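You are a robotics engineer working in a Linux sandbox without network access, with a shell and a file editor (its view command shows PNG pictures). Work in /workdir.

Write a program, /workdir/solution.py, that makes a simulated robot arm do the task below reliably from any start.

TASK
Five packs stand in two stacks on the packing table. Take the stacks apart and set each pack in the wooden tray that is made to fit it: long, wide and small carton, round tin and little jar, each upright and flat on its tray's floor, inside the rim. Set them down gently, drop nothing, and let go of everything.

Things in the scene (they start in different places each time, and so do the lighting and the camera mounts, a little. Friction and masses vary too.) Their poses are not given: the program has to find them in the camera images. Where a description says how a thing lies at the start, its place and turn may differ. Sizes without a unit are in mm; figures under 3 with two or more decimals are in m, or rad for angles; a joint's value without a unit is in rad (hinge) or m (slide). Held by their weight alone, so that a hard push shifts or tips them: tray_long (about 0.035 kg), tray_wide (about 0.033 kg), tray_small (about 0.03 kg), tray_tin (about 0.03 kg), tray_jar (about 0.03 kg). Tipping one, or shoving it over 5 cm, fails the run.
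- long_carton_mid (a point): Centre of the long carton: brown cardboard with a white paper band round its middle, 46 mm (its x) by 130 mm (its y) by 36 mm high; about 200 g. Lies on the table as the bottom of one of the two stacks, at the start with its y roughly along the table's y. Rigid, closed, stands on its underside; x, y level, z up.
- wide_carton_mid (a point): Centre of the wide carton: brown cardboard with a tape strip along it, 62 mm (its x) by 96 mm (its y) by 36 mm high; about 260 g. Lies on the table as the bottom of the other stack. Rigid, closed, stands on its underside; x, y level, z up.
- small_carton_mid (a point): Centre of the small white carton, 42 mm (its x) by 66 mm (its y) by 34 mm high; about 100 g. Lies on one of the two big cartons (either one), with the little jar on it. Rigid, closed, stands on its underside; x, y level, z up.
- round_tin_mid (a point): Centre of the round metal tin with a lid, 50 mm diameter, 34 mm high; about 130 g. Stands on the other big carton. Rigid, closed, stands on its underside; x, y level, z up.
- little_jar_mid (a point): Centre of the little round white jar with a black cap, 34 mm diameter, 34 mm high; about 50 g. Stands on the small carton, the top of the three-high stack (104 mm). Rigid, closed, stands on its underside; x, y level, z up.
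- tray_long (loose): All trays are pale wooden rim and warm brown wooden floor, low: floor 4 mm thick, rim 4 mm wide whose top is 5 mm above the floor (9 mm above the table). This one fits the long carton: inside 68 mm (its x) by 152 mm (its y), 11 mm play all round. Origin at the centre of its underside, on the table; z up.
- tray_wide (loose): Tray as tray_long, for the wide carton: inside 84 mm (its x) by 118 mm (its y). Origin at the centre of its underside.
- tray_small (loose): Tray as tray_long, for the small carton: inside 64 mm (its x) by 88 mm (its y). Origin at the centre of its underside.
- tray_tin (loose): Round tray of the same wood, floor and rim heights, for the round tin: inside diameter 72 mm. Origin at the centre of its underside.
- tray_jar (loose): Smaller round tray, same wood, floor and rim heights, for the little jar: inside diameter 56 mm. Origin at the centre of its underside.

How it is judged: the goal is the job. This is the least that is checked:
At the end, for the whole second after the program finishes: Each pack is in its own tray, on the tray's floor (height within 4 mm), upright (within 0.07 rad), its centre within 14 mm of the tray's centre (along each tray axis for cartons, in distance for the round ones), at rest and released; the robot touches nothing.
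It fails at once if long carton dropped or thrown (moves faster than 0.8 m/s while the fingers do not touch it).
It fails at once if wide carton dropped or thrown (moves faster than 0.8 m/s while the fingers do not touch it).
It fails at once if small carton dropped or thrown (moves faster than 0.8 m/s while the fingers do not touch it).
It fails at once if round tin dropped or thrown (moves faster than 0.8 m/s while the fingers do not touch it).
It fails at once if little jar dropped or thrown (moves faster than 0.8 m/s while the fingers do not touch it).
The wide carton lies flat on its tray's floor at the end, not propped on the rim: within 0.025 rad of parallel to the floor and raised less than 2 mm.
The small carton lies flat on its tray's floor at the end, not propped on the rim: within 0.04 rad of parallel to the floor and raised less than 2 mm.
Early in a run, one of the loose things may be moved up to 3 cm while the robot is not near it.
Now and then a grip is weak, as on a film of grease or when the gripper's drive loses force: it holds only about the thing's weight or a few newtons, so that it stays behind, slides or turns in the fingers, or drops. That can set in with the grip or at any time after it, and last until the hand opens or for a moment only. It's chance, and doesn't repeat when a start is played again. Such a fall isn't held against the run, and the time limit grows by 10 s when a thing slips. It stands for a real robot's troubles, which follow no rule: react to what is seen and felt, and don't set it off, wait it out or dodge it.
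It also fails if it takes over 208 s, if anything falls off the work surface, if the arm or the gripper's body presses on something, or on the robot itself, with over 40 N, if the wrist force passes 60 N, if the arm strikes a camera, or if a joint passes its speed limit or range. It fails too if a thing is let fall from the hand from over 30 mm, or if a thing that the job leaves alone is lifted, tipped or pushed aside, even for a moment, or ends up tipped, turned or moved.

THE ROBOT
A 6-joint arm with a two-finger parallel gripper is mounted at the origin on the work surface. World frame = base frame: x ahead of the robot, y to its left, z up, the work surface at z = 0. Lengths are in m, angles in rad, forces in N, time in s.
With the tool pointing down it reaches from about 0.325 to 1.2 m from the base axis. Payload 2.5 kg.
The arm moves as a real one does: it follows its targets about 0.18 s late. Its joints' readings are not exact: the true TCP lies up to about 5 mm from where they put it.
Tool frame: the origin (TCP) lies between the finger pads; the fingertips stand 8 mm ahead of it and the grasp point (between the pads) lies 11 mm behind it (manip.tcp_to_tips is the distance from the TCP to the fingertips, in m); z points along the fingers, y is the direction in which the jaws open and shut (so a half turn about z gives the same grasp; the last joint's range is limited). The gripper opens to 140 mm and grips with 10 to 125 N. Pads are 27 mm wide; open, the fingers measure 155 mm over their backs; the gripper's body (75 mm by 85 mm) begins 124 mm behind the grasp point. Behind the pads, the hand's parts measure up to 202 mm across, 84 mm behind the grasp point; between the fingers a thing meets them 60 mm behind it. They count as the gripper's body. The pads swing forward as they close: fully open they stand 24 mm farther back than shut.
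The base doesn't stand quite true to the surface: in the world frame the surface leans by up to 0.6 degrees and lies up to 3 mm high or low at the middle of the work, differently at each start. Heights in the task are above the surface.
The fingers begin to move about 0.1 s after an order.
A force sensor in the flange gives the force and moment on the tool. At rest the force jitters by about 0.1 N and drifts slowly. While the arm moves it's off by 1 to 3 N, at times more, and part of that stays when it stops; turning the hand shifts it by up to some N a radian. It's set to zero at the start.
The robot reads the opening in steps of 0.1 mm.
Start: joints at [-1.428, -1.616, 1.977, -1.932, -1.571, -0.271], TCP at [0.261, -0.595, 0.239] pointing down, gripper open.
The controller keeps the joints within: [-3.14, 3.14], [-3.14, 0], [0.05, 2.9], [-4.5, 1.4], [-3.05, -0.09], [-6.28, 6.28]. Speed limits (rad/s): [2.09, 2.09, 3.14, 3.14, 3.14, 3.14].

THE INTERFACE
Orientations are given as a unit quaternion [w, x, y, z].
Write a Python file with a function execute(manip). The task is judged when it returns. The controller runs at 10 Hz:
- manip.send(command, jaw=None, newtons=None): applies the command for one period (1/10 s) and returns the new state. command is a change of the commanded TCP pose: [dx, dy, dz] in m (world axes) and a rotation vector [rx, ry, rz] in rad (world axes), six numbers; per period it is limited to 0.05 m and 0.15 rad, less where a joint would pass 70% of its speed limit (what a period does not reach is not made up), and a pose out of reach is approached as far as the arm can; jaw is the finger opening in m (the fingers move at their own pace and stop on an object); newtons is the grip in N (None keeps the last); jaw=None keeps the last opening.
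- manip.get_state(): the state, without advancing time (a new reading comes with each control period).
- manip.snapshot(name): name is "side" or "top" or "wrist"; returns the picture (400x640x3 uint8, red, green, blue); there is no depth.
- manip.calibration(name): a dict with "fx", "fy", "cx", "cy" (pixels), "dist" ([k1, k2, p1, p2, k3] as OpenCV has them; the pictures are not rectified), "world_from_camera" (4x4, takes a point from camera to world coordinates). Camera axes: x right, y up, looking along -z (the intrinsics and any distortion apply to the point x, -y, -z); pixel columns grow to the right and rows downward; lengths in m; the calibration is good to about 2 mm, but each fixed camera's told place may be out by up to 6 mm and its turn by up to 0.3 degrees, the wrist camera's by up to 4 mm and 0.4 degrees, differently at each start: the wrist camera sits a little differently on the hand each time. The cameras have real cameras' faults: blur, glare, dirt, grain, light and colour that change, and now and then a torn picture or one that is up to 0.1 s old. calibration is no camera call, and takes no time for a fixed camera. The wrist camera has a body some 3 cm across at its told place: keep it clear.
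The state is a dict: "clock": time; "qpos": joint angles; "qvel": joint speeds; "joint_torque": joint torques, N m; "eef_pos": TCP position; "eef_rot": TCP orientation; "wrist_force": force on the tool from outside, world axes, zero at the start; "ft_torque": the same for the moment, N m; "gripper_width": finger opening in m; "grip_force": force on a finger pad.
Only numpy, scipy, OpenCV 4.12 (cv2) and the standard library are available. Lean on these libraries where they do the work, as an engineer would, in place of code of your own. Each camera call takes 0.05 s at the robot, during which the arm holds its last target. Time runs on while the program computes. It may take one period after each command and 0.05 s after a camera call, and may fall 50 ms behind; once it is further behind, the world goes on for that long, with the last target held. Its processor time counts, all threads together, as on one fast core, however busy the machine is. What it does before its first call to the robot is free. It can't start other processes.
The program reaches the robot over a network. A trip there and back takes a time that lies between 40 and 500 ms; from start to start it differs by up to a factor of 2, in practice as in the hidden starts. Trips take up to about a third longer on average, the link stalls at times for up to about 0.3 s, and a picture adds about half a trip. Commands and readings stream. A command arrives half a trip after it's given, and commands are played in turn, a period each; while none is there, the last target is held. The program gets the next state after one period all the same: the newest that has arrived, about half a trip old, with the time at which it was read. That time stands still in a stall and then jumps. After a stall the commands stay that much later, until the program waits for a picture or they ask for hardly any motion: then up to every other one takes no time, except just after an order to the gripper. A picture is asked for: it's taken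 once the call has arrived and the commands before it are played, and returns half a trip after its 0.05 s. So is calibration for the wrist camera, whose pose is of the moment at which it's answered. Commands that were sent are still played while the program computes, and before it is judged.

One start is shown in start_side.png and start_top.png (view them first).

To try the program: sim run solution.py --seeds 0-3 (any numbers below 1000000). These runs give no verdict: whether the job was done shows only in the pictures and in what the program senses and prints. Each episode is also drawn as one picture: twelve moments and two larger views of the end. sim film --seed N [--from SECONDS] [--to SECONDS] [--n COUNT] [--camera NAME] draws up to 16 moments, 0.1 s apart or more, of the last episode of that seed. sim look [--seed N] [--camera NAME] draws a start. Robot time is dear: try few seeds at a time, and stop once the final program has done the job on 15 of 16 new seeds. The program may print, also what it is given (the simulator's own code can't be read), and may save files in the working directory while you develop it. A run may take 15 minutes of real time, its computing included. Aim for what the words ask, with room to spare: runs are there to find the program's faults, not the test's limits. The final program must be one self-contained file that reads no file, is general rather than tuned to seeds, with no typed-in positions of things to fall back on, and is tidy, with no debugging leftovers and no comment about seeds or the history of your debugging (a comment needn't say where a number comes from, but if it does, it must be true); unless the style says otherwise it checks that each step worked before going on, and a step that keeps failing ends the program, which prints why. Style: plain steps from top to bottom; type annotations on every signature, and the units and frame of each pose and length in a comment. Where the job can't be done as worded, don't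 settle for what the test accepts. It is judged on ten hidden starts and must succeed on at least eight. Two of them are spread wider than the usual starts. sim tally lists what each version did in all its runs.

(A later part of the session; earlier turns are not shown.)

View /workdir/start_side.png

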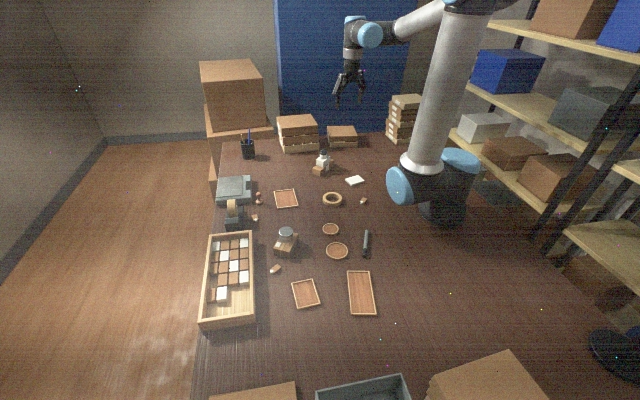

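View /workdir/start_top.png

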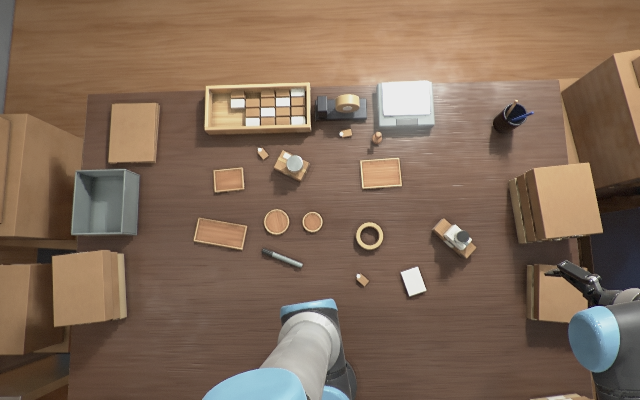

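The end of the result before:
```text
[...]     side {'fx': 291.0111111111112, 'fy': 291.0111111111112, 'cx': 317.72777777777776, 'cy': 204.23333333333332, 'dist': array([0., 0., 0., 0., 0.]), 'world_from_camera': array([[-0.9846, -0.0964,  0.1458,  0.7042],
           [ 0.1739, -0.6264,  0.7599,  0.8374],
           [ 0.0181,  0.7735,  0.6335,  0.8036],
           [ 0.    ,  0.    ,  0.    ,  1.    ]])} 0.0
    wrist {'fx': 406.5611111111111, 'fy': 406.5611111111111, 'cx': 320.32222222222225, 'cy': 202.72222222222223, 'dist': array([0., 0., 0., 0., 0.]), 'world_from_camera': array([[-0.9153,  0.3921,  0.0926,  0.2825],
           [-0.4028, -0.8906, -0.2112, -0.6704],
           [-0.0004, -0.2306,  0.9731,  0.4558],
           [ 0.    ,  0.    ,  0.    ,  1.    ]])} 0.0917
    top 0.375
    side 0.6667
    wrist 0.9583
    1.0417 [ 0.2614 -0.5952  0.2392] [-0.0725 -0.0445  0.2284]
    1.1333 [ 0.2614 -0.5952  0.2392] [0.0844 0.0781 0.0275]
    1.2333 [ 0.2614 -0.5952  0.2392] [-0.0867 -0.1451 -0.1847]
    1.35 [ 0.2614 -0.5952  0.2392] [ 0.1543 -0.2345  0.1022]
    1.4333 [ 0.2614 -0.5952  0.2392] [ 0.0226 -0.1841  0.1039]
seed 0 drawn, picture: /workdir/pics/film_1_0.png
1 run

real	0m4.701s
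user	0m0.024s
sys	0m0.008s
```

```bash
cd /workdir; mkdir -p data; cat > probe1.py <<'E'
import numpy as np, time, pickle, os
from scipy.spatial.transform import Rotation as Rot
def R_of(s):
    q=s['eef_rot']; return Rot.from_quat([q[1],q[2],q[3],q[0]]).as_matrix()
def execute(manip):
    np.set_printoptions(precision=4,suppress=True,linewidth=150)
    s=manip.get_state()
    R=R_of(s)
    cmd=np.r_[s['eef_pos'],np.arctan2(R[1,0],R[0,0])]
    out=[];log=[]
    def move(goal,v=0.45,jaw=None):
        nonlocal cmd
        d=np.array(goal)-cmd
        T=max(np.linalg.norm(d[:3])/v,abs(d[3])/1.1)*1.5+0.3
        n=int(np.ceil(T*10)); u=np.linspace(0,1,n+1); p=u*u*(3-2*u)
        c0=cmd.copy()
        for a,b in zip(np.diff(p),p[1:]):
            s=manip.send([*(a*d[:3]),0,0,a*d[3]],jaw); log.append((c0+b*d,s))
        cmd=np.array(goal,float)
        for i in range(7):
            s=manip.send([0]*6); log.append((cmd.copy(),s))
    def shot(n):
        im=manip.snapshot(n); s=manip.get_state(); c=manip.calibration(n)
        out.append(dict(name=n,im=im,cal=c,state=s))
        if n=='wrist':
            T=np.eye(4);T[:3,:3]=R_of(s);T[:3,3]=s['eef_pos']
            H=np.linalg.inv(T)@c['world_from_camera']
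            print(round(s['clock'],2),s['eef_pos']-cmd[:3],H[:3,3],Rot.from_matrix(H[:3,:3]).as_rotvec(),s['wrist_force'])
    for n in ['top','top','top','side','wrist']: shot(n)
    move([0.5,-0.3,0.36,0]); shot('wrist'); shot('wrist')
    move([0.5,0.0,0.36,0]); shot('wrist')
    move([0.5,0.3,0.36,0]); shot('wrist')
    for p in [[0.48,0.3],[0.62,0.15],[0.5,0.0],[0.62,-0.15],[0.5,-0.3]]:
        move([*p,0.17,0]); shot('wrist')
    k=len(os.listdir('data'))
    pickle.dump((out,log),open(f'data/s_{int(time.time()*1000)}_{out[0]["im"].sum()%9973}.pkl','wb'))
E
for s in 0 9 11; do sim run probe1.py --seeds $s; mv data/s_*.pkl data/p1_$s.pkl; done; ls data
```

```text
seed 0: ran (22.26 s)
  peaks (forces smoothed over 0.04 s; joint_speed as a share of its limit): {'wrist_N': 1.26, 'joint_speed': 0.32}
  printed:
    1.34 [ 0. -0.  0.] [ 0.0774  0.0109 -0.2166] [2.0991 2.0973 0.2455] [ 0.1899 -0.0585 -0.1706]
    4.42 [ 0. -0.  0.] [ 0.0774  0.0109 -0.2166] [2.0991 2.0973 0.2455] [-6.1312 -2.1959 -0.1613]
    4.82 [ 0. -0.  0.] [ 0.0774  0.0109 -0.2166] [2.0991 2.0973 0.2455] [-6.1385 -2.1927 -0.2799]
    7.3 [ 0. -0.  0.] [ 0.0774  0.0109 -0.2166] [2.0991 2.0973 0.2455] [-6.1229 -2.0153 -0.2901]
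    9.83 [-0. -0. -0.] [ 0.0774  0.0109 -0.2166] [2.0991 2.0973 0.2455] [-5.8753 -2.7071  0.0856]
    11.99 [ 0. -0.  0.] [ 0.0774  0.0109 -0.2166] [2.0991 2.0973 0.2455] [-5.6765 -1.9728  0.0832]
    14.13 [-0.  0. -0.] [ 0.0774  0.0109 -0.2166] [2.0991 2.0973 0.2455] [-5.8389 -2.1125 -0.2445]
    16.26 [0. 0. 0.] [ 0.0774  0.0109 -0.2166] [2.0991 2.0973 0.2455] [-5.5374 -1.5023 -0.2391]
    18.52 [0. 0. 0.] [ 0.0774  0.0109 -0.2166] [2.0991 2.0973 0.2455] [-5.6184 -2.1174  0.0967]
    20.73 [0. 0. 0.] [ 0.0774  0.0109 -0.2166] [2.0991 2.0973 0.2455] [-5.7484 -1.8632 -0.1761]
seed 0 drawn, picture: /workdir/pics/film_2_0.png
1 run
seed 9: ran (23.27 s)
  peaks (forces smoothed over 0.04 s; joint_speed as a share of its limit): {'wrist_N': 1.69, 'joint_speed': 0.32}
  printed:
    1.52 [-0. -0.  0.] [ 0.0774  0.0109 -0.2166] [2.0991 2.0973 0.2455] [ 0.0075 -0.1556 -0.0872]
    4.7 [-0. -0. -0.] [ 0.0774  0.0109 -0.2166] [2.0991 2.0973 0.2455] [-1.0881  2.4428 -0.6513]
    5.25 [ 0. -0.  0.] [ 0.0774  0.0109 -0.2166] [2.0991 2.0973 0.2455] [-1.0348  2.5131 -0.3067]
    7.8 [-0. -0.  0.] [ 0.0774  0.0109 -0.2166] [2.0991 2.0973 0.2455] [-0.8466  2.1578 -0.7043]
    10.36 [ 0. -0.  0.] [ 0.0774  0.0109 -0.2166] [2.0991 2.0973 0.2455] [-0.8933  1.9919 -0.4711]
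    12.65 [-0. -0.  0.] [ 0.0774  0.0109 -0.2166] [2.0991 2.0973 0.2455] [-0.7893  2.0083 -0.1964]
    14.93 [-0. -0.  0.] [ 0.0774  0.0109 -0.2166] [2.0991 2.0973 0.2455] [-0.6931  1.8896 -0.5685]
    17.18 [-0. -0.  0.] [ 0.0774  0.0109 -0.2166] [2.0991 2.0973 0.2455] [-0.8655  1.9501 -0.4698]
    19.41 [-0. -0. -0.] [ 0.0774  0.0109 -0.2166] [2.0991 2.0973 0.2455] [-0.8796  1.9642 -0.2059]
    21.72 [ 0. -0.  0.] [ 0.0774  0.0109 -0.2166] [2.0991 2.0973 0.2455] [-1.0091  2.5471 -0.7086]
seed 9 drawn, picture: /workdir/pics/film_3_9.png
1 run
seed 11: ran (21.34 s)
  peaks (forces smoothed over 0.04 s; joint_speed as a share of its limit): {'wrist_N': 1.92, 'joint_speed': 0.32}
  printed:
    1.09 [-0.  0. -0.] [ 0.0774  0.0109 -0.2166] [2.0991 2.0973 0.2455] [ 0.0422 -0.0561  0.0862]
    4.18 [-0.  0. -0.] [ 0.0774  0.0109 -0.2166] [2.0991 2.0973 0.2455] [1.6072 0.2682 0.2747]
    4.49 [-0.  0. -0.] [ 0.0774  0.0109 -0.2166] [2.0991 2.0973 0.2455] [1.7357 0.1813 0.1438]
    6.82 [-0. -0. -0.] [ 0.0774  0.0109 -0.2166] [2.0991 2.0973 0.2455] [1.324  0.5697 0.235 ]
    9.17 [-0. -0. -0.] [ 0.0774  0.0109 -0.2166] [2.0991 2.0973 0.2455] [1.2455 0.2843 0.2125]
    11.24 [-0.  0. -0.] [ 0.0774  0.0109 -0.2166] [2.0991 2.0973 0.2455] [1.8313 0.1633 0.368 ]
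    13.38 [-0.  0. -0.] [ 0.0774  0.0109 -0.2166] [2.0991 2.0973 0.2455] [ 1.5737  0.9725 -0.0019]
    15.54 [ 0.  0. -0.] [ 0.0774  0.0109 -0.2166] [2.0991 2.0973 0.2455] [1.6362 0.9561 0.526 ]
    17.6 [-0.  0. -0.] [ 0.0774  0.0109 -0.2166] [2.0991 2.0973 0.2455] [ 1.4678  0.2032 -0.267 ]
    19.88 [ 0.  0. -0.] [ 0.0774  0.0109 -0.2166] [2.0991 2.0973 0.2455] [1.576  0.5719 0.1558]
seed 11 drawn, picture: /workdir/pics/film_4_11.png
1 run
p1_0.pkl
p1_11.pkl
p1_9.pkl
```

```bash
cd /workdir; cat > show1.py <<'E'
import pickle,cv2,numpy as np,sys
for s in sys.argv[1:]:
    out,log=pickle.load(open(f'data/p1_{s}.pkl','rb'))
    ims=[out[i]['im'][...,::-1] for i in [0,3,5,7,8,9,10,11,13]]
    cv2.imwrite(f'm{s}.png',np.vstack([np.hstack(ims[i:i+3]) for i in range(0,9,3)]))
    print(out[0]['cal'])
E
python3 show1.py 0 9 11
```

View /workdir/m0.png

View /workdir/m9.png

View /workdir/m11.png

```text
{'fx': 386.4222222222222, 'fy': 386.5611111111111, 'cx': 321.1, 'cy': 199.57777777777778, 'dist': array([ 8.700e-03, -5.664e-02, -3.500e-04,  8.000e-05,  3.764e-02]), 'world_from_camera': array([[-0.00732961,  0.99145852, -0.13021625,  0.3877559 ],
       [-0.99996655, -0.00773976, -0.00264392, -0.03473487],
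       [-0.00362918,  0.13019252,  0.99148209,  1.21344047],
       [ 0.        ,  0.        ,  0.        ,  1.        ]])}
{'fx': 386.4222222222222, 'fy': 386.5611111111111, 'cx': 321.1, 'cy': 199.57777777777778, 'dist': array([ 8.700e-03, -5.664e-02, -3.500e-04,  8.000e-05,  3.764e-02]), 'world_from_camera': array([[-0.02695993,  0.99078944, -0.13270063,  0.38872131],
       [-0.99962434, -0.02606588,  0.00847024, -0.01368713],
       [ 0.00493327,  0.13287914,  0.99111997,  1.23676222],
       [ 0.        ,  0.        ,  0.        ,  1.        ]])}
{'fx': 386.4222222222222, 'fy': 386.5611111111111, 'cx': 321.1, 'cy': 199.57777777777778, 'dist': array([ 8.700e-03, -5.664e-02, -3.500e-04,  8.000e-05,  3.764e-02]), 'world_from_camera': array([[-0.00593672,  0.99080685, -0.13515377,  0.37218194],
       [-0.99992081, -0.00738166, -0.01019249, -0.02148147],
       [-0.01109645,  0.13508256,  0.99077221,  1.23914002],
       [ 0.        ,  0.        ,  0.        ,  1.        ]])}
```

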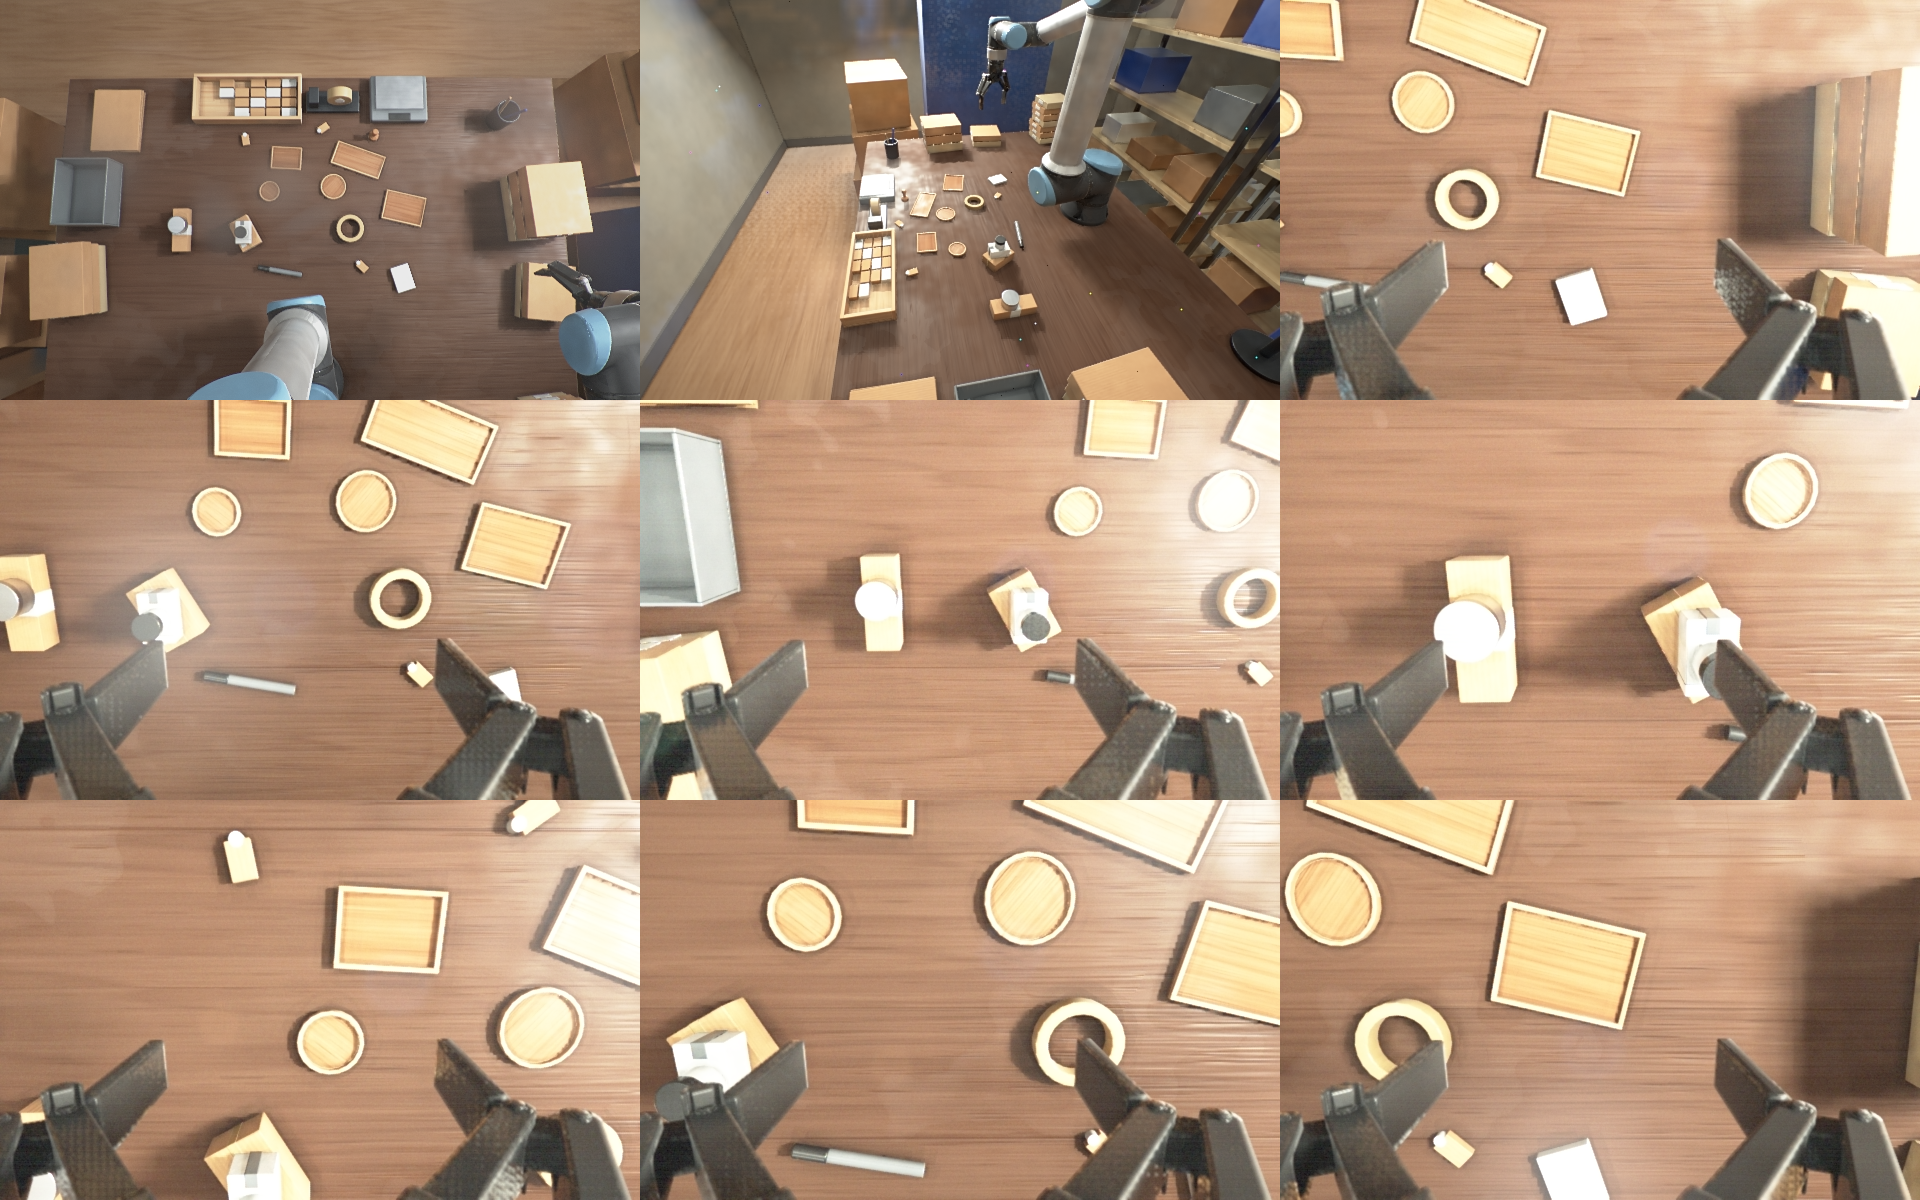

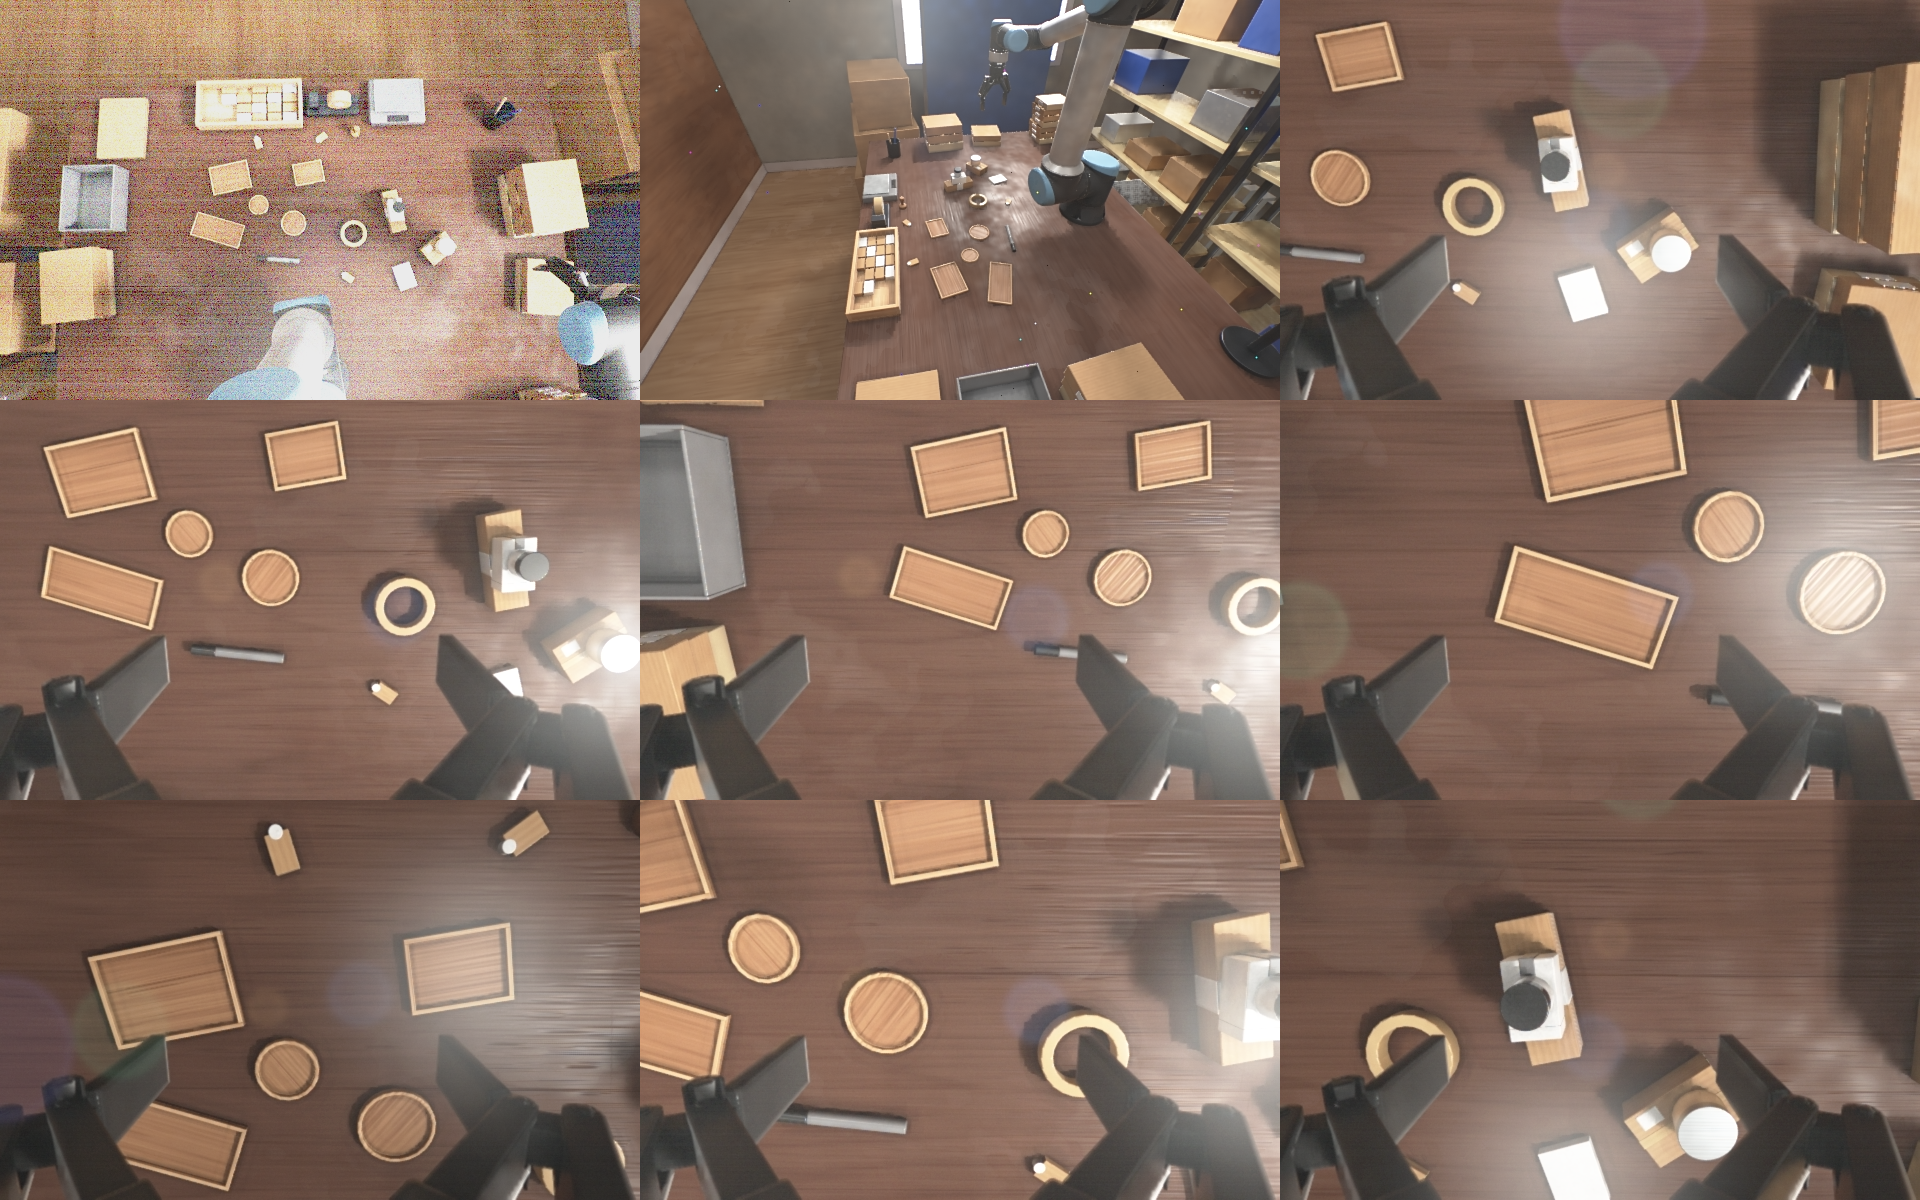

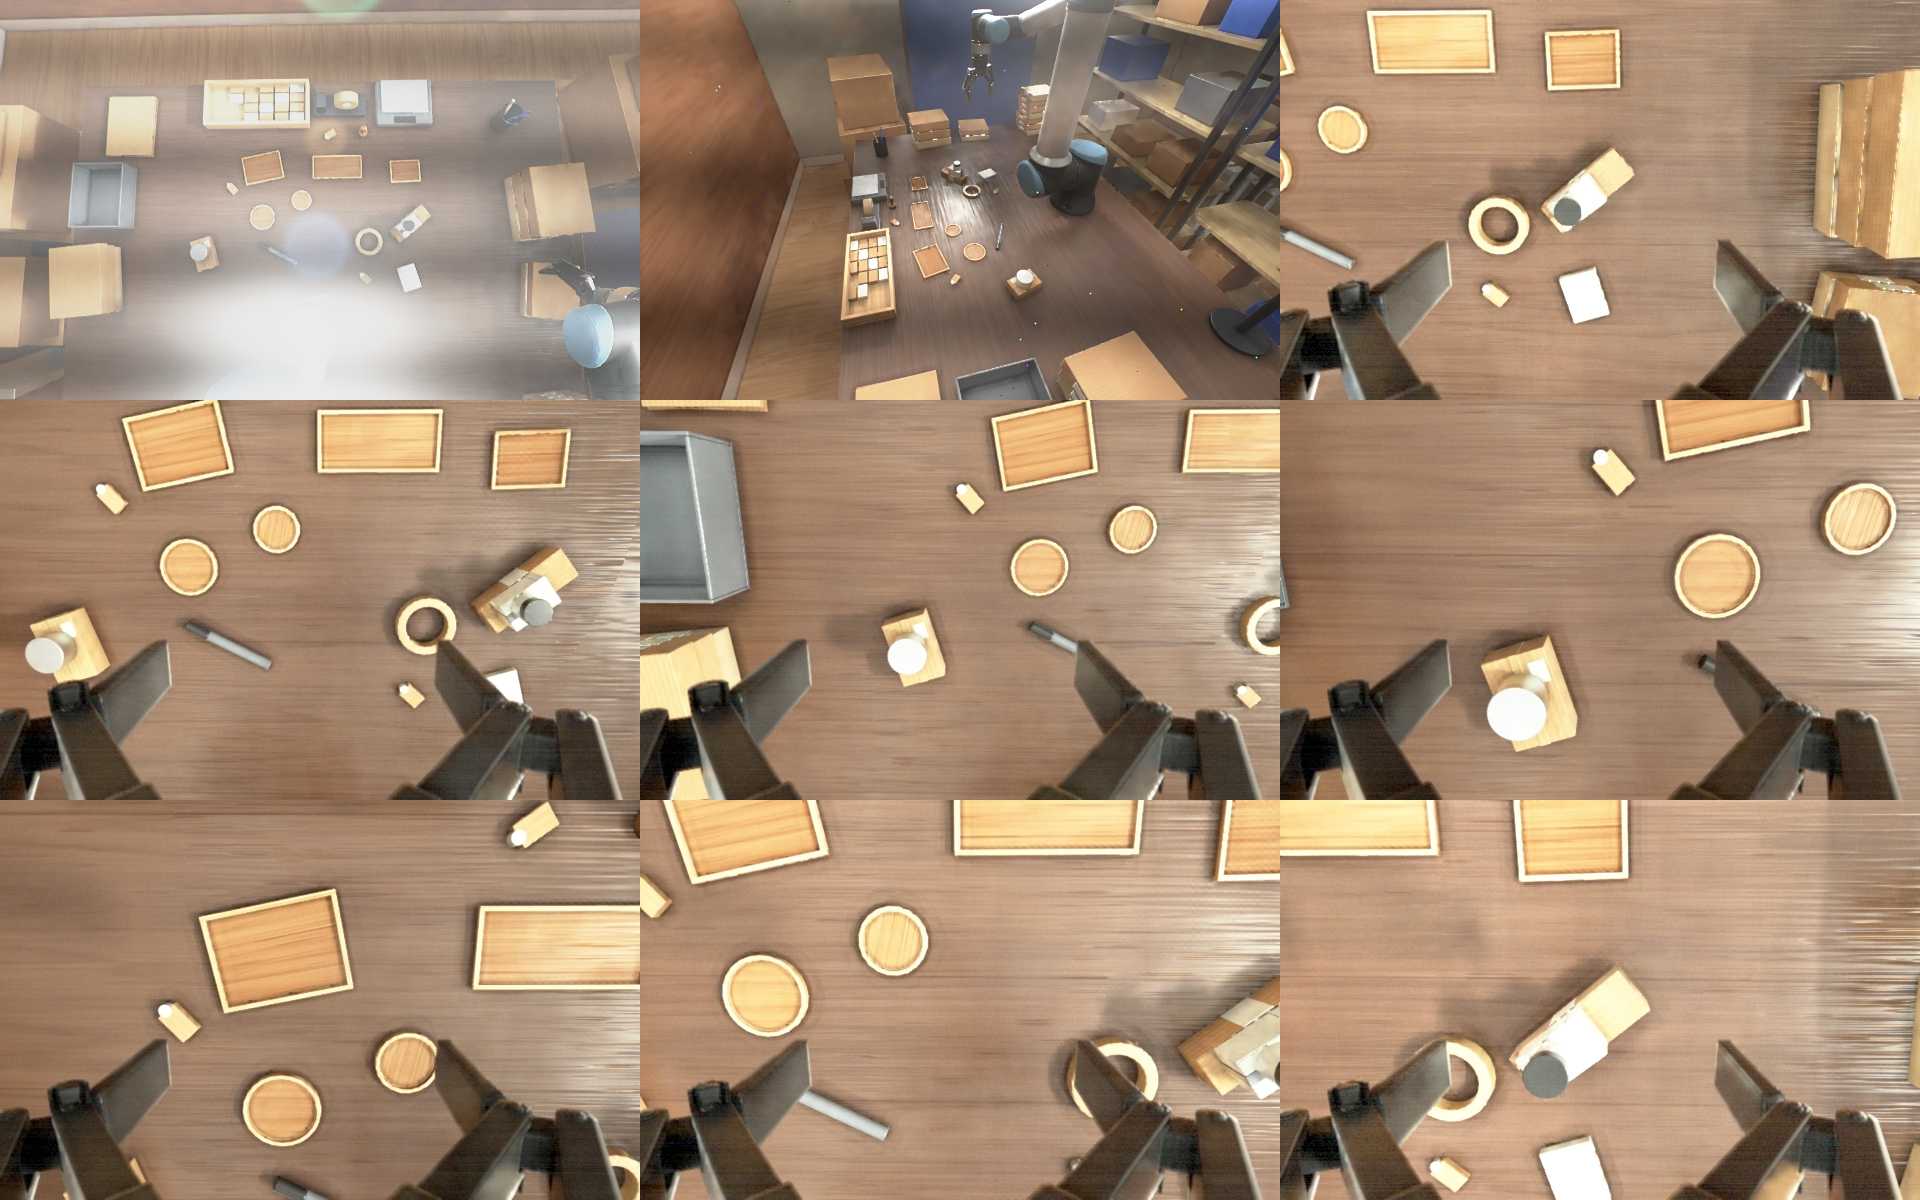

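```bash
cd /workdir; cat > vis.py <<'E'
import cv2, numpy as np
from dataclasses import dataclass
from scipy.spatial.transform import Rotation
from scipy import ndimage, optimize
@dataclass(frozen=True)
class Shape:
    name:str; length:float; width:float; height:float; round:bool; tint:tuple; rim:float=0.0
G=(1/3,1/3,1/3)
JAR=Shape('jar',.034,.034,.034,True,(-.5,-.3,-.2))
TIN=Shape('tin',.05,.05,.034,True,(0,0.2,.8))
SMALL=Shape('small',.066,.042,.034,False,(0,0.2,.8))
LONG=Shape('long',.13,.046,.036,False,(.4,.4,.2))
WIDE=Shape('wide',.096,.062,.036,False,(.4,.4,.2))
TR={p:Shape('t_'+p.name,p.length+.03,p.width+.03,.009,p.round,G,.004) for p in (JAR,TIN,SMALL,LONG,WIDE)}
def outline(s,step,inset=0.):
    a,b=s.length/2-inset,s.width/2-inset
    if s.round:
        t=np.linspace(0,2*np.pi,int(2*np.pi*a/step),endpoint=False); n=np.c_[np.cos(t),np.sin(t)]; return a*n,n
    P=[];N=[]
    for n,off,h in (((1,0),a,b),((-1,0),a,b),((0,1),b,a),((0,-1),b,a)):
        u=np.linspace(-h+.002,h-.002,int(2*h/step)); n=np.array(n,float)
        P.append(off*n+u[:,None]*n[::-1]); N.append(np.tile(n,(len(u),1)))
    return np.vstack(P),np.vstack(N)
def edges(s,step):
    p,n=outline(s,step)
    if s.rim:
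        q,m=outline(s,step,s.rim); return np.vstack([p,q]),np.vstack([-n,m])
    return p,-n
class View:
    def __init__(s,im,cal,state=None):
        K=np.array([[cal['fx'],0,cal['cx']],[0,cal['fy'],cal['cy']],[0,0,1]])
        s.im=(cv2.undistort(im,K,cal['dist']) if np.any(cal['dist']) else im).astype(np.float32)
        s.T=cal['world_from_camera']
        s.P=K@np.diag([1,-1,-1])@np.linalg.inv(s.T)[:3]
        s.mask=np.ones(im.shape[:2],np.uint8)
        if state is not None:
            q=state['eef_rot'];R=Rotation.from_quat(q,scalar_first=True).as_matrix();w=state['gripper_width']/2
            tip=.008-.024*(w/.07)**2
            for sg in(1,-1):
                for box in ([(x,sg*y,z) for x in(-.02,.02) for y in (w-.005,w+.014) for z in(tip+.004,tip-.07)],
                            [(x,sg*y,z) for x in(-.025,.025) for y,z in ((w-.003,tip-.055),(w+.05,tip-.055),(w+.05,-.13),(0.008,-.13))]):
                    px=s.project(np.array(box)@R.T+state['eef_pos'])
                    cv2.fillConvexPoly(s.mask,cv2.convexHull(px.round().astype(np.int32)),0)
    def project(s,p):
        h=p@s.P[:,:3].T+s.P[:,3]; return h[...,:2]/h[...,2:]
def ortho(v,img,z,lo,size,cell,interp=cv2.INTER_LINEAR,border=cv2.BORDER_REPLICATE):
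    H=v.P@np.array([[cell,0,lo[0]],[0,cell,lo[1]],[0,0,z],[0,0,1]])
    return cv2.warpPerspective(img,H,size,flags=interp|cv2.WARP_INVERSE_MAP,borderMode=border)
def rot2(a): return np.array([[np.cos(a),-np.sin(a)],[np.sin(a),np.cos(a)]])
def match(v,s,z,lo,hi,cell,yaws,tau=4.):
    r=int(np.hypot(s.length,s.width)/2/cell)+2 if not s.round else int(s.length/2/cell)+2
    n=np.round((np.array(hi)-lo)/cell).astype(int)+1
    size=tuple(n+2*r); o=np.array(lo)-r*cell
    g=cv2.GaussianBlur(ortho(v,v.im@np.float32(s.tint),z,o,size,cell),(0,0),0.8)
    ok=ortho(v,v.mask,z,o,size,cell,cv2.INTER_NEAREST,cv2.BORDER_CONSTANT)
    gr=np.dstack(np.gradient(g)[::-1]); m=np.linalg.norm(gr,axis=2)
    t=1.5+2.5*np.median(m[ok>0]) if ok.any() else 1
    f=(gr*(ok/np.hypot(m,t))[...,None]).astype(np.float32)
    P,N=edges(s,cell/2)
    best=np.full(n[::-1],-1,np.float32); by=np.zeros(n[::-1],np.float32)
    for a in ([0.] if s.round else yaws):
        k=np.zeros((2*r+1,2*r+1,2),np.float32); ij=np.round(P@rot2(a).T/cell).astype(int)+r
        np.add.at(k,(ij[:,1],ij[:,0]),N@rot2(a).T/len(P))
        sc=cv2.matchTemplate(f,k,cv2.TM_CCORR)
        by[sc>best]=a; best=np.maximum(best,sc)
    seen=cv2.blur(ok.astype(np.float32),(int(s.length/cell),)*2)[r:-r,r:-r]
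    return best,by,seen
E
cat > t1.py <<'E'
from vis import *
import pickle,sys,time
cv2.setNumThreads(1)
lo,hi=(.3,-.58),(.82,.58);cell=.0025
for sd in sys.argv[1:]:
    out,log=pickle.load(open(f'data/p1_{sd}.pkl','rb'))
    vs=[View(o['im'],o['cal'],o['state'] if o['name']=='wrist' else None) for o in [out[i] for i in (0,5,7,8)]]
    cv2.imwrite('mask.png',vs[1].im[...,::-1]*(.5+.5*vs[1].mask[...,None]))
    t0=time.time()
    for s,z in [(t,.009) for t in TR.values()]+[(JAR,.104),(TIN,.07),(SMALL,.07),(LONG,.036),(WIDE,.036)]:
        rs=[match(v,s,z,lo,hi,cell,np.arange(0,np.pi,np.pi/45)) for v in vs]
        W=[np.clip((r[2]-.8)*5,0,1) for r in rs]
        D=[cv2.dilate(r[0],np.ones((7,7) if i==0 else (5,5))) for i,r in enumerate(rs)]
        S=sum(d*w for d,w in zip(D,W))/(sum(W)+.3)
        txt=f'{s.name:8s}'
        for k in range(3):
            i,j=np.unravel_index(S.argmax(),S.shape)
            txt+=f' | {lo[0]+j*cell:.3f} {lo[1]+i*cell:6.3f} {S[i,j]:.2f} ['+' '.join(f'{d[i,j]:.2f}' if w[i,j]>.5 else '  - ' for d,w in zip(D,W))+']'
            cv2.circle(S,(int(j),int(i)),22,0,-1)
        print(txt)
    print(time.time()-t0)
E
python3 t1.py 0 9 11
```

View /workdir/mask.png

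```text
t_jar    | 0.568  0.125 0.66 [0.74   -  0.83 0.61] | 0.583 -0.068 0.24 [0.26 0.25 0.28 0.25] | 0.417  0.188 0.24 [0.18   -    -  0.38]
t_tin    | 0.583 -0.075 0.71 [0.78 0.87 0.87 0.54] | 0.453 -0.125 0.54 [0.65 0.52 0.70 0.46] | 0.652 -0.195 0.21 [0.23 0.24 0.21   - ]
t_small  | 0.675  0.075 0.62 [0.80   -    -    - ] | 0.685 -0.127 0.47 [0.61   -    -    - ] | 0.512 -0.270 0.42 [0.48 0.44 0.48   - ]
t_long   | 0.667 -0.157 0.52 [0.68   -    -    - ] | 0.530 -0.272 0.37 [0.42 0.39 0.40   - ] | 0.647 -0.210 0.28 [0.32 0.32 0.33   - ]
t_wide   | 0.517 -0.287 0.71 [0.79 0.85 0.71   - ] | 0.652 -0.170 0.33 [0.35 0.35 0.39   - ] | 0.703  0.070 0.30 [0.38   -    -    - ]
jar      | 0.435  0.195 0.82 [0.92   -    -  0.97] | 0.795  0.043 0.54 [0.70   -    -    - ] | 0.500  0.415 0.49 [0.53   -    -  0.59]
tin      | 0.460  0.393 0.78 [0.97   -    -  0.83] | 0.795  0.205 0.54 [0.70   -    -    - ] | 0.463  0.198 0.51 [0.61   -  0.49 0.58]
small    | 0.812  0.205 0.64 [0.83   -    -    - ] | 0.812  0.060 0.64 [0.83   -    -    - ] | 0.438  0.195 0.61 [0.80   -    -  0.61]
long     | 0.448  0.390 0.64 [0.70   -    -  0.78] | 0.680 -0.147 0.55 [0.71   -    -    - ] | 0.542 -0.285 0.52 [0.69 0.48 0.53   - ]
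wide     | 0.435  0.195 0.78 [0.89   -    -  0.89] | 0.665  0.080 0.66 [0.72   -  0.81 0.72] | 0.650 -0.167 0.65 [0.73 0.66 0.76   - ]
9.258359909057617
t_jar    | 0.535  0.170 0.62 [0.47   -  0.80 0.78] | 0.480  0.068 0.25 [0.21 0.29 0.29 0.27] | 0.645 -0.010 0.20 [0.14 0.23 0.22 0.27]
t_tin    | 0.475  0.060 0.70 [0.51 0.86 0.84 0.80] | 0.443 -0.132 0.48 [0.44 0.57 0.69 0.40] | 0.473  0.340 0.23 [0.20   -  0.27 0.28]
t_small  | 0.637  0.008 0.74 [0.48 0.87 0.88 0.93] | 0.468  0.330 0.48 [0.45   -  0.58 0.56] | 0.458  0.275 0.40 [0.43   -  0.44 0.47]
t_long   | 0.468  0.305 0.68 [0.53   -  0.83 0.92] | 0.485  0.358 0.33 [0.27   -  0.41 0.41] | 0.453  0.250 0.32 [0.27   -    -  0.46]
t_wide   | 0.625  0.278 0.63 [0.37   -  0.89 0.82] | 0.465  0.325 0.35 [0.31   -  0.42 0.42] | 0.645  0.020 0.32 [0.23 0.38 0.39 0.38]
jar      | 0.505 -0.257 0.64 [0.69 0.79 0.63   - ] | 0.450 -0.120 0.43 [0.53   -  0.46   - ] | 0.665  0.570 0.42 [0.51   -    -  0.45]
tin      | 0.388 -0.402 0.70 [0.64 0.98   -    - ] | 0.468 -0.262 0.51 [0.47 0.54 0.68   - ] | 0.545 -0.242 0.43 [0.56 0.26 0.59   - ]
small    | 0.502 -0.255 0.66 [0.60 0.80 0.76   - ] | 0.812  0.060 0.52 [0.67   -    -    - ] | 0.395 -0.402 0.50 [0.50 0.65   -    - ]
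long     | 0.502 -0.260 0.61 [0.67 0.76 0.58   - ] | 0.645  0.270 0.51 [0.55   -  0.67 0.48] | 0.460  0.310 0.47 [0.46   -  0.52 0.59]
wide     | 0.383 -0.390 0.67 [0.74 0.80   -    - ] | 0.640  0.015 0.65 [0.62 0.42 0.88 0.86] | 0.470  0.273 0.57 [0.50   -  0.71 0.70]
8.955936193466187
t_jar    | 0.542  0.048 0.59 [0.54 0.60 0.71 0.69] | 0.495  0.178 0.24 [0.21   -  0.28 0.29] | 0.627 -0.305 0.21 [0.18 0.25 0.26   - ]
t_tin    | 0.490  0.173 0.62 [0.53   -  0.73 0.78] | 0.402 -0.165 0.49 [0.53 0.60   -    - ] | 0.655 -0.045 0.21 [0.18 0.22 0.26 0.24]
t_small  | 0.633 -0.287 0.80 [0.88 0.94 0.83   - ] | 0.645  0.190 0.49 [0.49   -  0.57 0.56] | 0.655 -0.060 0.43 [0.37 0.50 0.51 0.47]
t_long   | 0.655 -0.068 0.46 [0.62   -    -    - ] | 0.655  0.193 0.33 [0.39   -    -    - ] | 0.635 -0.320 0.29 [0.28 0.34 0.35   - ]
t_wide   | 0.650  0.175 0.71 [0.74   -  0.79 0.82] | 0.647 -0.068 0.36 [0.38 0.34 0.42 0.44] | 0.645 -0.302 0.35 [0.36 0.36 0.45   - ]
jar      | 0.453 -0.270 0.75 [0.94 0.93 0.61   - ] | 0.770 -0.290 0.44 [0.58   -    -    - ] | 0.662  0.573 0.41 [0.48   -    -  0.45]
tin      | 0.380  0.355 0.83 [0.94   -    -  0.96] | 0.470 -0.295 0.53 [0.59 0.68 0.48   - ] | 0.780  0.205 0.50 [0.66   -    -    - ]
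small    | 0.453 -0.280 0.69 [0.83 0.72 0.74   - ] | 0.802  0.060 0.68 [0.88   -    -    - ] | 0.388  0.348 0.64 [0.72   -    -  0.76]
long     | 0.460 -0.290 0.73 [0.92 0.89 0.59   - ] | 0.790  0.085 0.51 [0.66   -    -    - ] | 0.627  0.173 0.49 [0.64   -  0.49 0.50]
wide     | 0.625 -0.282 0.74 [0.83 0.80 0.80   - ] | 0.375  0.348 0.72 [0.79   -    -  0.86] | 0.643  0.200 0.51 [0.68   -  0.50 0.52]
9.495227336883545
[ WARN:0@0.500] global loadsave.cpp:1063 imwrite_ Unsupported depth image for selected encoder is fallbacked to CV_8U.
```

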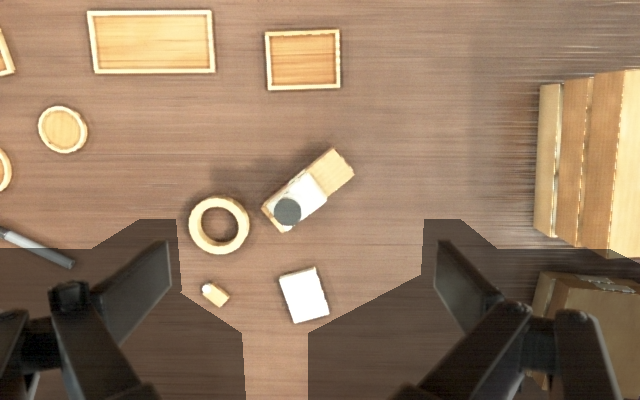

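```bash
cd /workdir; cat > t2.py <<'E'
from vis import *
import pickle,sys,time
np.set_printoptions(precision=4,suppress=True,linewidth=150)
out,log=pickle.load(open(f'data/p1_9.pkl','rb'))
for c,s in log[26:52]: print(round(s['clock'],3),c[:3],(s['eef_pos']-c[:3])*1000,s['wrist_force'])
def fit(vs,s,p0,scale=False):
    P,N=edges(s,.002); P=np.c_[P,np.zeros(len(P))];N=np.c_[N,np.zeros(len(P))]
    def place(p,Q): return Q*(p[4] if scale else 1)@Rotation.from_euler('z',p[3]).as_matrix().T+p[:3]
    p=np.r_[p0,1.]
    gs=[cv2.GaussianBlur(v.im@np.float32(s.tint),(0,0),.7) for v in vs]
    for rng in (4,2.5,2):
        obs=[]
        for v,g in zip(vs,gs):
            a=v.project(place(p,P)); n=v.project(place(p,P+1e-3*N))-a; n/=np.linalg.norm(n,axis=1,keepdims=True)
            t=np.arange(-rng-.5,rng+.6,.25); xy=a[:,None]+t[:,None]*n[:,None]
            pr=ndimage.map_coordinates(g,[xy[...,1],xy[...,0]],order=1,mode='nearest'); d=pr[:,4:]-pr[:,:-4]
            k=d.argmax(1); ok=(ndimage.map_coordinates(v.mask,[a[:,1],a[:,0]],order=0)>0)&(d.max(1)>4)&(k>0)&(k<d.shape[1]-1)
            obs.append((v,ok,(a+t[k+2][:,None]*n)[ok],n[ok]))
        f=lambda p:np.concatenate([((v.project(place(p,P[ok]))-q)*n).sum(1) for v,ok,q,n in obs]+[[(p[3]-p0[3])*.1,(p[4]-1)*.1]])
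        r=optimize.least_squares(f,p,loss='soft_l1',f_scale=.5,x_scale=[.001,.001,.003,.02,.02]); p=r.x
    return p,np.mean(abs(r.fun)<1)
S={0:[(TR[JAR],.568,.125,.009),(TR[TIN],.583,-.075,.009),(TR[SMALL],.675,.075,.009),(TR[LONG],.667,-.157,.009),(TR[WIDE],.517,-.287,.009),(JAR,.435,.195,.104),(TIN,.46,.393,.07),(LONG,.448,.39,.036),(WIDE,.435,.195,.036)],
9:[(TR[JAR],.535,.17,.009),(TR[TIN],.475,.06,.009),(TR[SMALL],.637,.008,.009),(TR[LONG],.468,.305,.009),(TR[WIDE],.625,.278,.009),(JAR,.505,-.257,.104),(TIN,.388,-.402,.07),(LONG,.502,-.26,.036),(WIDE,.383,-.39,.036)],
11:[(TR[JAR],.542,.048,.009),(TR[TIN],.49,.173,.009),(TR[SMALL],.633,-.287,.009),(TR[LONG],.655,-.068,.009),(TR[WIDE],.65,.175,.009),(JAR,.453,-.27,.104),(TIN,.38,.355,.07),(LONG,.46,-.29,.036),(WIDE,.375,.348,.036)]}
for sd in S:
    out,log=pickle.load(open(f'data/p1_{sd}.pkl','rb'))
    vs=[View(o['im'],o['cal'],o['state']) for o in [out[i] for i in (5,7,8,9,10,11,12,13)]]
    for s,x,y,z in S[sd]:
        use=[];txt=''
        for i,v in enumerate(vs):
            b,by,seen=match(v,s,z,(x-.015,y-.015),(x+.015,y+.015),.0015,np.arange(0,np.pi,.05))
            i0,j0=np.unravel_index(b.argmax(),b.shape)
            if b.max()>.55 and seen[i0,j0]>.9:
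                p0=np.array([x-.015+j0*.0015,y-.015+i0*.0015,z,by[i0,j0]]);use.append(v)
                p,q=fit([v],s,p0); txt+=f' {i}:{(p[2]-z)*1000:.1f}'
        if len(use)>1:
            p,q=fit(use,s,p0,True); print(sd,s.name,p[:2],'dz %.1f'%((p[2]-z)*1000),'scale %.3f'%p[4],round(q,2),txt)
        else: print(sd,s.name,txt)
E
python3 t2.py
```

```text
5.558 [ 0.5    -0.2949  0.36  ] [-0.0005 -5.0577  0.0023] [-1.0633  2.4302 -0.6595]
5.658 [ 0.5    -0.2809  0.36  ] [  0.     -19.1198   0.0007] [-1.2678  2.4015 -0.4804]
5.767 [ 0.5    -0.2594  0.36  ] [  0.0001 -40.1741  -0.0097] [-0.8052  2.0133 -0.1153]
5.85 [ 0.5    -0.2323  0.36  ] [  0.0114 -65.0275  -0.0438] [-1.3034  1.6209 -1.0314]
5.95 [ 0.5   -0.201  0.36 ] [  0.0652 -88.2804  -0.0711] [-1.106   1.1216 -0.0374]
6.025 [ 0.5    -0.1673  0.36  ] [   0.1818 -111.4657   -0.0512] [ 0.46    1.5286 -0.5052]
6.15 [ 0.5    -0.1327  0.36  ] [   0.4874 -120.1785    0.0267] [-0.7671  0.6873 -1.0208]
6.267 [ 0.5   -0.099  0.36 ] [   0.8278 -122.2233    0.0814] [-0.2323  1.5939 -0.1695]
6.342 [ 0.5    -0.0677  0.36  ] [   1.043  -130.4191    0.1397] [-1.421   2.0732 -0.9962]
6.45 [ 0.5    -0.0406  0.36  ] [   1.3052 -122.0929    0.2123] [-1.142   1.8515 -0.6279]
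6.533 [ 0.5    -0.0191  0.36  ] [   1.3782 -115.5965    0.1633] [-0.1749  3.9936 -1.12  ]
6.667 [ 0.5    -0.0051  0.36  ] [  1.3351 -86.4921   0.1314] [-1.5021  4.2762 -0.1516]
6.775 [0.5  0.   0.36] [  1.1284 -60.1077   0.1068] [-1.2046  2.2697 -0.8445]
6.875 [0.5  0.   0.36] [  0.8358 -35.9023   0.088 ] [-0.9122  3.0066 -0.5245]
6.958 [0.5  0.   0.36] [  0.5834 -20.454    0.0856] [-0.973   2.6794  0.0246]
7.067 [0.5  0.   0.36] [ 0.2531 -8.0287  0.0633] [-0.4197  3.5903 -0.4806]
7.158 [0.5  0.   0.36] [ 0.1028 -3.24    0.0428] [-0.5556  1.9459 -0.654 ]
7.258 [0.5  0.   0.36] [ 0.036  -1.1561  0.0248] [-0.9296  2.1449 -0.8569]
7.375 [0.5  0.   0.36] [ 0.0078 -0.3428  0.0114] [-0.5817  1.7406 -0.6388]
7.458 [0.5  0.   0.36] [ 0.0042 -0.1483  0.0037] [-0.702   2.1499 -0.5146]
8.083 [0.5    0.0051 0.36  ] [-0.0013 -5.0557  0.0005] [-0.7064  2.0461 -0.7674]
8.175 [0.5    0.0191 0.36  ] [ -0.0007 -19.1229   0.0024] [-0.8938  1.9483 -0.6001]
8.275 [0.5    0.0406 0.36  ] [  0.0111 -39.7396  -0.006 ] [-0.5959  1.305  -0.709 ]
8.367 [0.5    0.0677 0.36  ] [  0.0425 -63.7747  -0.0166] [-1.0806  0.7338 -0.6606]
8.492 [0.5   0.099 0.36 ] [  0.198  -82.7785  -0.0295] [-1.2499  0.6064  0.0117]
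8.583 [0.5    0.1327 0.36  ] [   0.3423 -102.0392   -0.0108] [-1.7471  1.0033 -0.1071]
0 t_jar [0.5702 0.1298] dz 6.1 scale 0.998 0.79  1:6.6 2:5.4 3:4.9 4:7.4 5:12.6
0 t_tin [ 0.5834 -0.072 ] dz 5.5 scale 1.004 0.75  0:13.2 1:5.1 2:9.4 5:6.1 6:8.4 7:6.9
0 t_small [0.6761 0.0772] dz 7.9 scale 1.004 0.89  4:9.0 6:9.3
0 t_long  6:7.8
0 t_wide [ 0.5234 -0.2794] dz 4.2 scale 1.006 0.63  0:7.7 1:6.5 7:6.8
0 jar  2:36.0
0 tin  2:37.8
0 long  2:26.2
0 wide  2:14.2
9 t_jar [0.5393 0.172 ] dz 0.8 scale 0.996 0.89  1:-1.3 2:-1.3 3:0.3 4:-1.3 5:-1.3
9 t_tin [0.4778 0.0599] dz 0.4 scale 1.001 0.88  0:-2.1 1:2.3 2:2.0 3:2.7 5:2.0
9 t_small [0.6406 0.0089] dz 1.8 scale 1.007 0.77  0:1.3 1:5.3 2:7.5 4:5.2 6:2.8
9 t_long [0.4617 0.3032] dz -3.5 scale 1.015 0.8  1:2.1 2:3.5 3:3.1
9 t_wide [0.6203 0.284 ] dz -2.8 scale 1.011 0.96  1:2.3 2:4.2
9 jar [ 0.5087 -0.2573] dz -2.4 scale 1.037 0.81  0:46.7 1:45.8 7:204.5
9 tin  0:18.3
9 long [ 0.5054 -0.2611] dz 2.8 scale 1.004 0.89  0:7.2 7:3.5
9 wide  0:6.4
11 t_jar [0.5461 0.0507] dz -3.6 scale 1.001 0.84  0:-11.7 1:-6.1 2:-2.5 3:-1.6 5:-5.1
11 t_tin [0.4927 0.1782] dz -3.8 scale 1.002 0.85  1:-4.7 2:-2.1 3:-1.9 4:-4.7
11 t_small [ 0.6376 -0.2867] dz 1.6 scale 1.003 0.79  0:1.4 1:7.0 6:4.6
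11 t_long [ 0.6597 -0.0765] dz -2.7 scale 1.009 0.91  4:3.1 6:-0.9
11 t_wide [0.6554 0.1782] dz -1.7 scale 1.004 0.82  1:-1.0 2:3.1 4:-0.6
11 jar [ 0.4542 -0.2691] dz -1.6 scale 1.094 0.76  0:50.7 1:46.3 7:41.0
11 tin  2:17.4
11 long [ 0.467  -0.2915] dz 1.4 scale 1.005 0.78  0:2.5 7:5.3
11 wide [0.3792 0.3502] dz -5.2 scale 1.002 0.96  2:-3.4 3:-4.6
```

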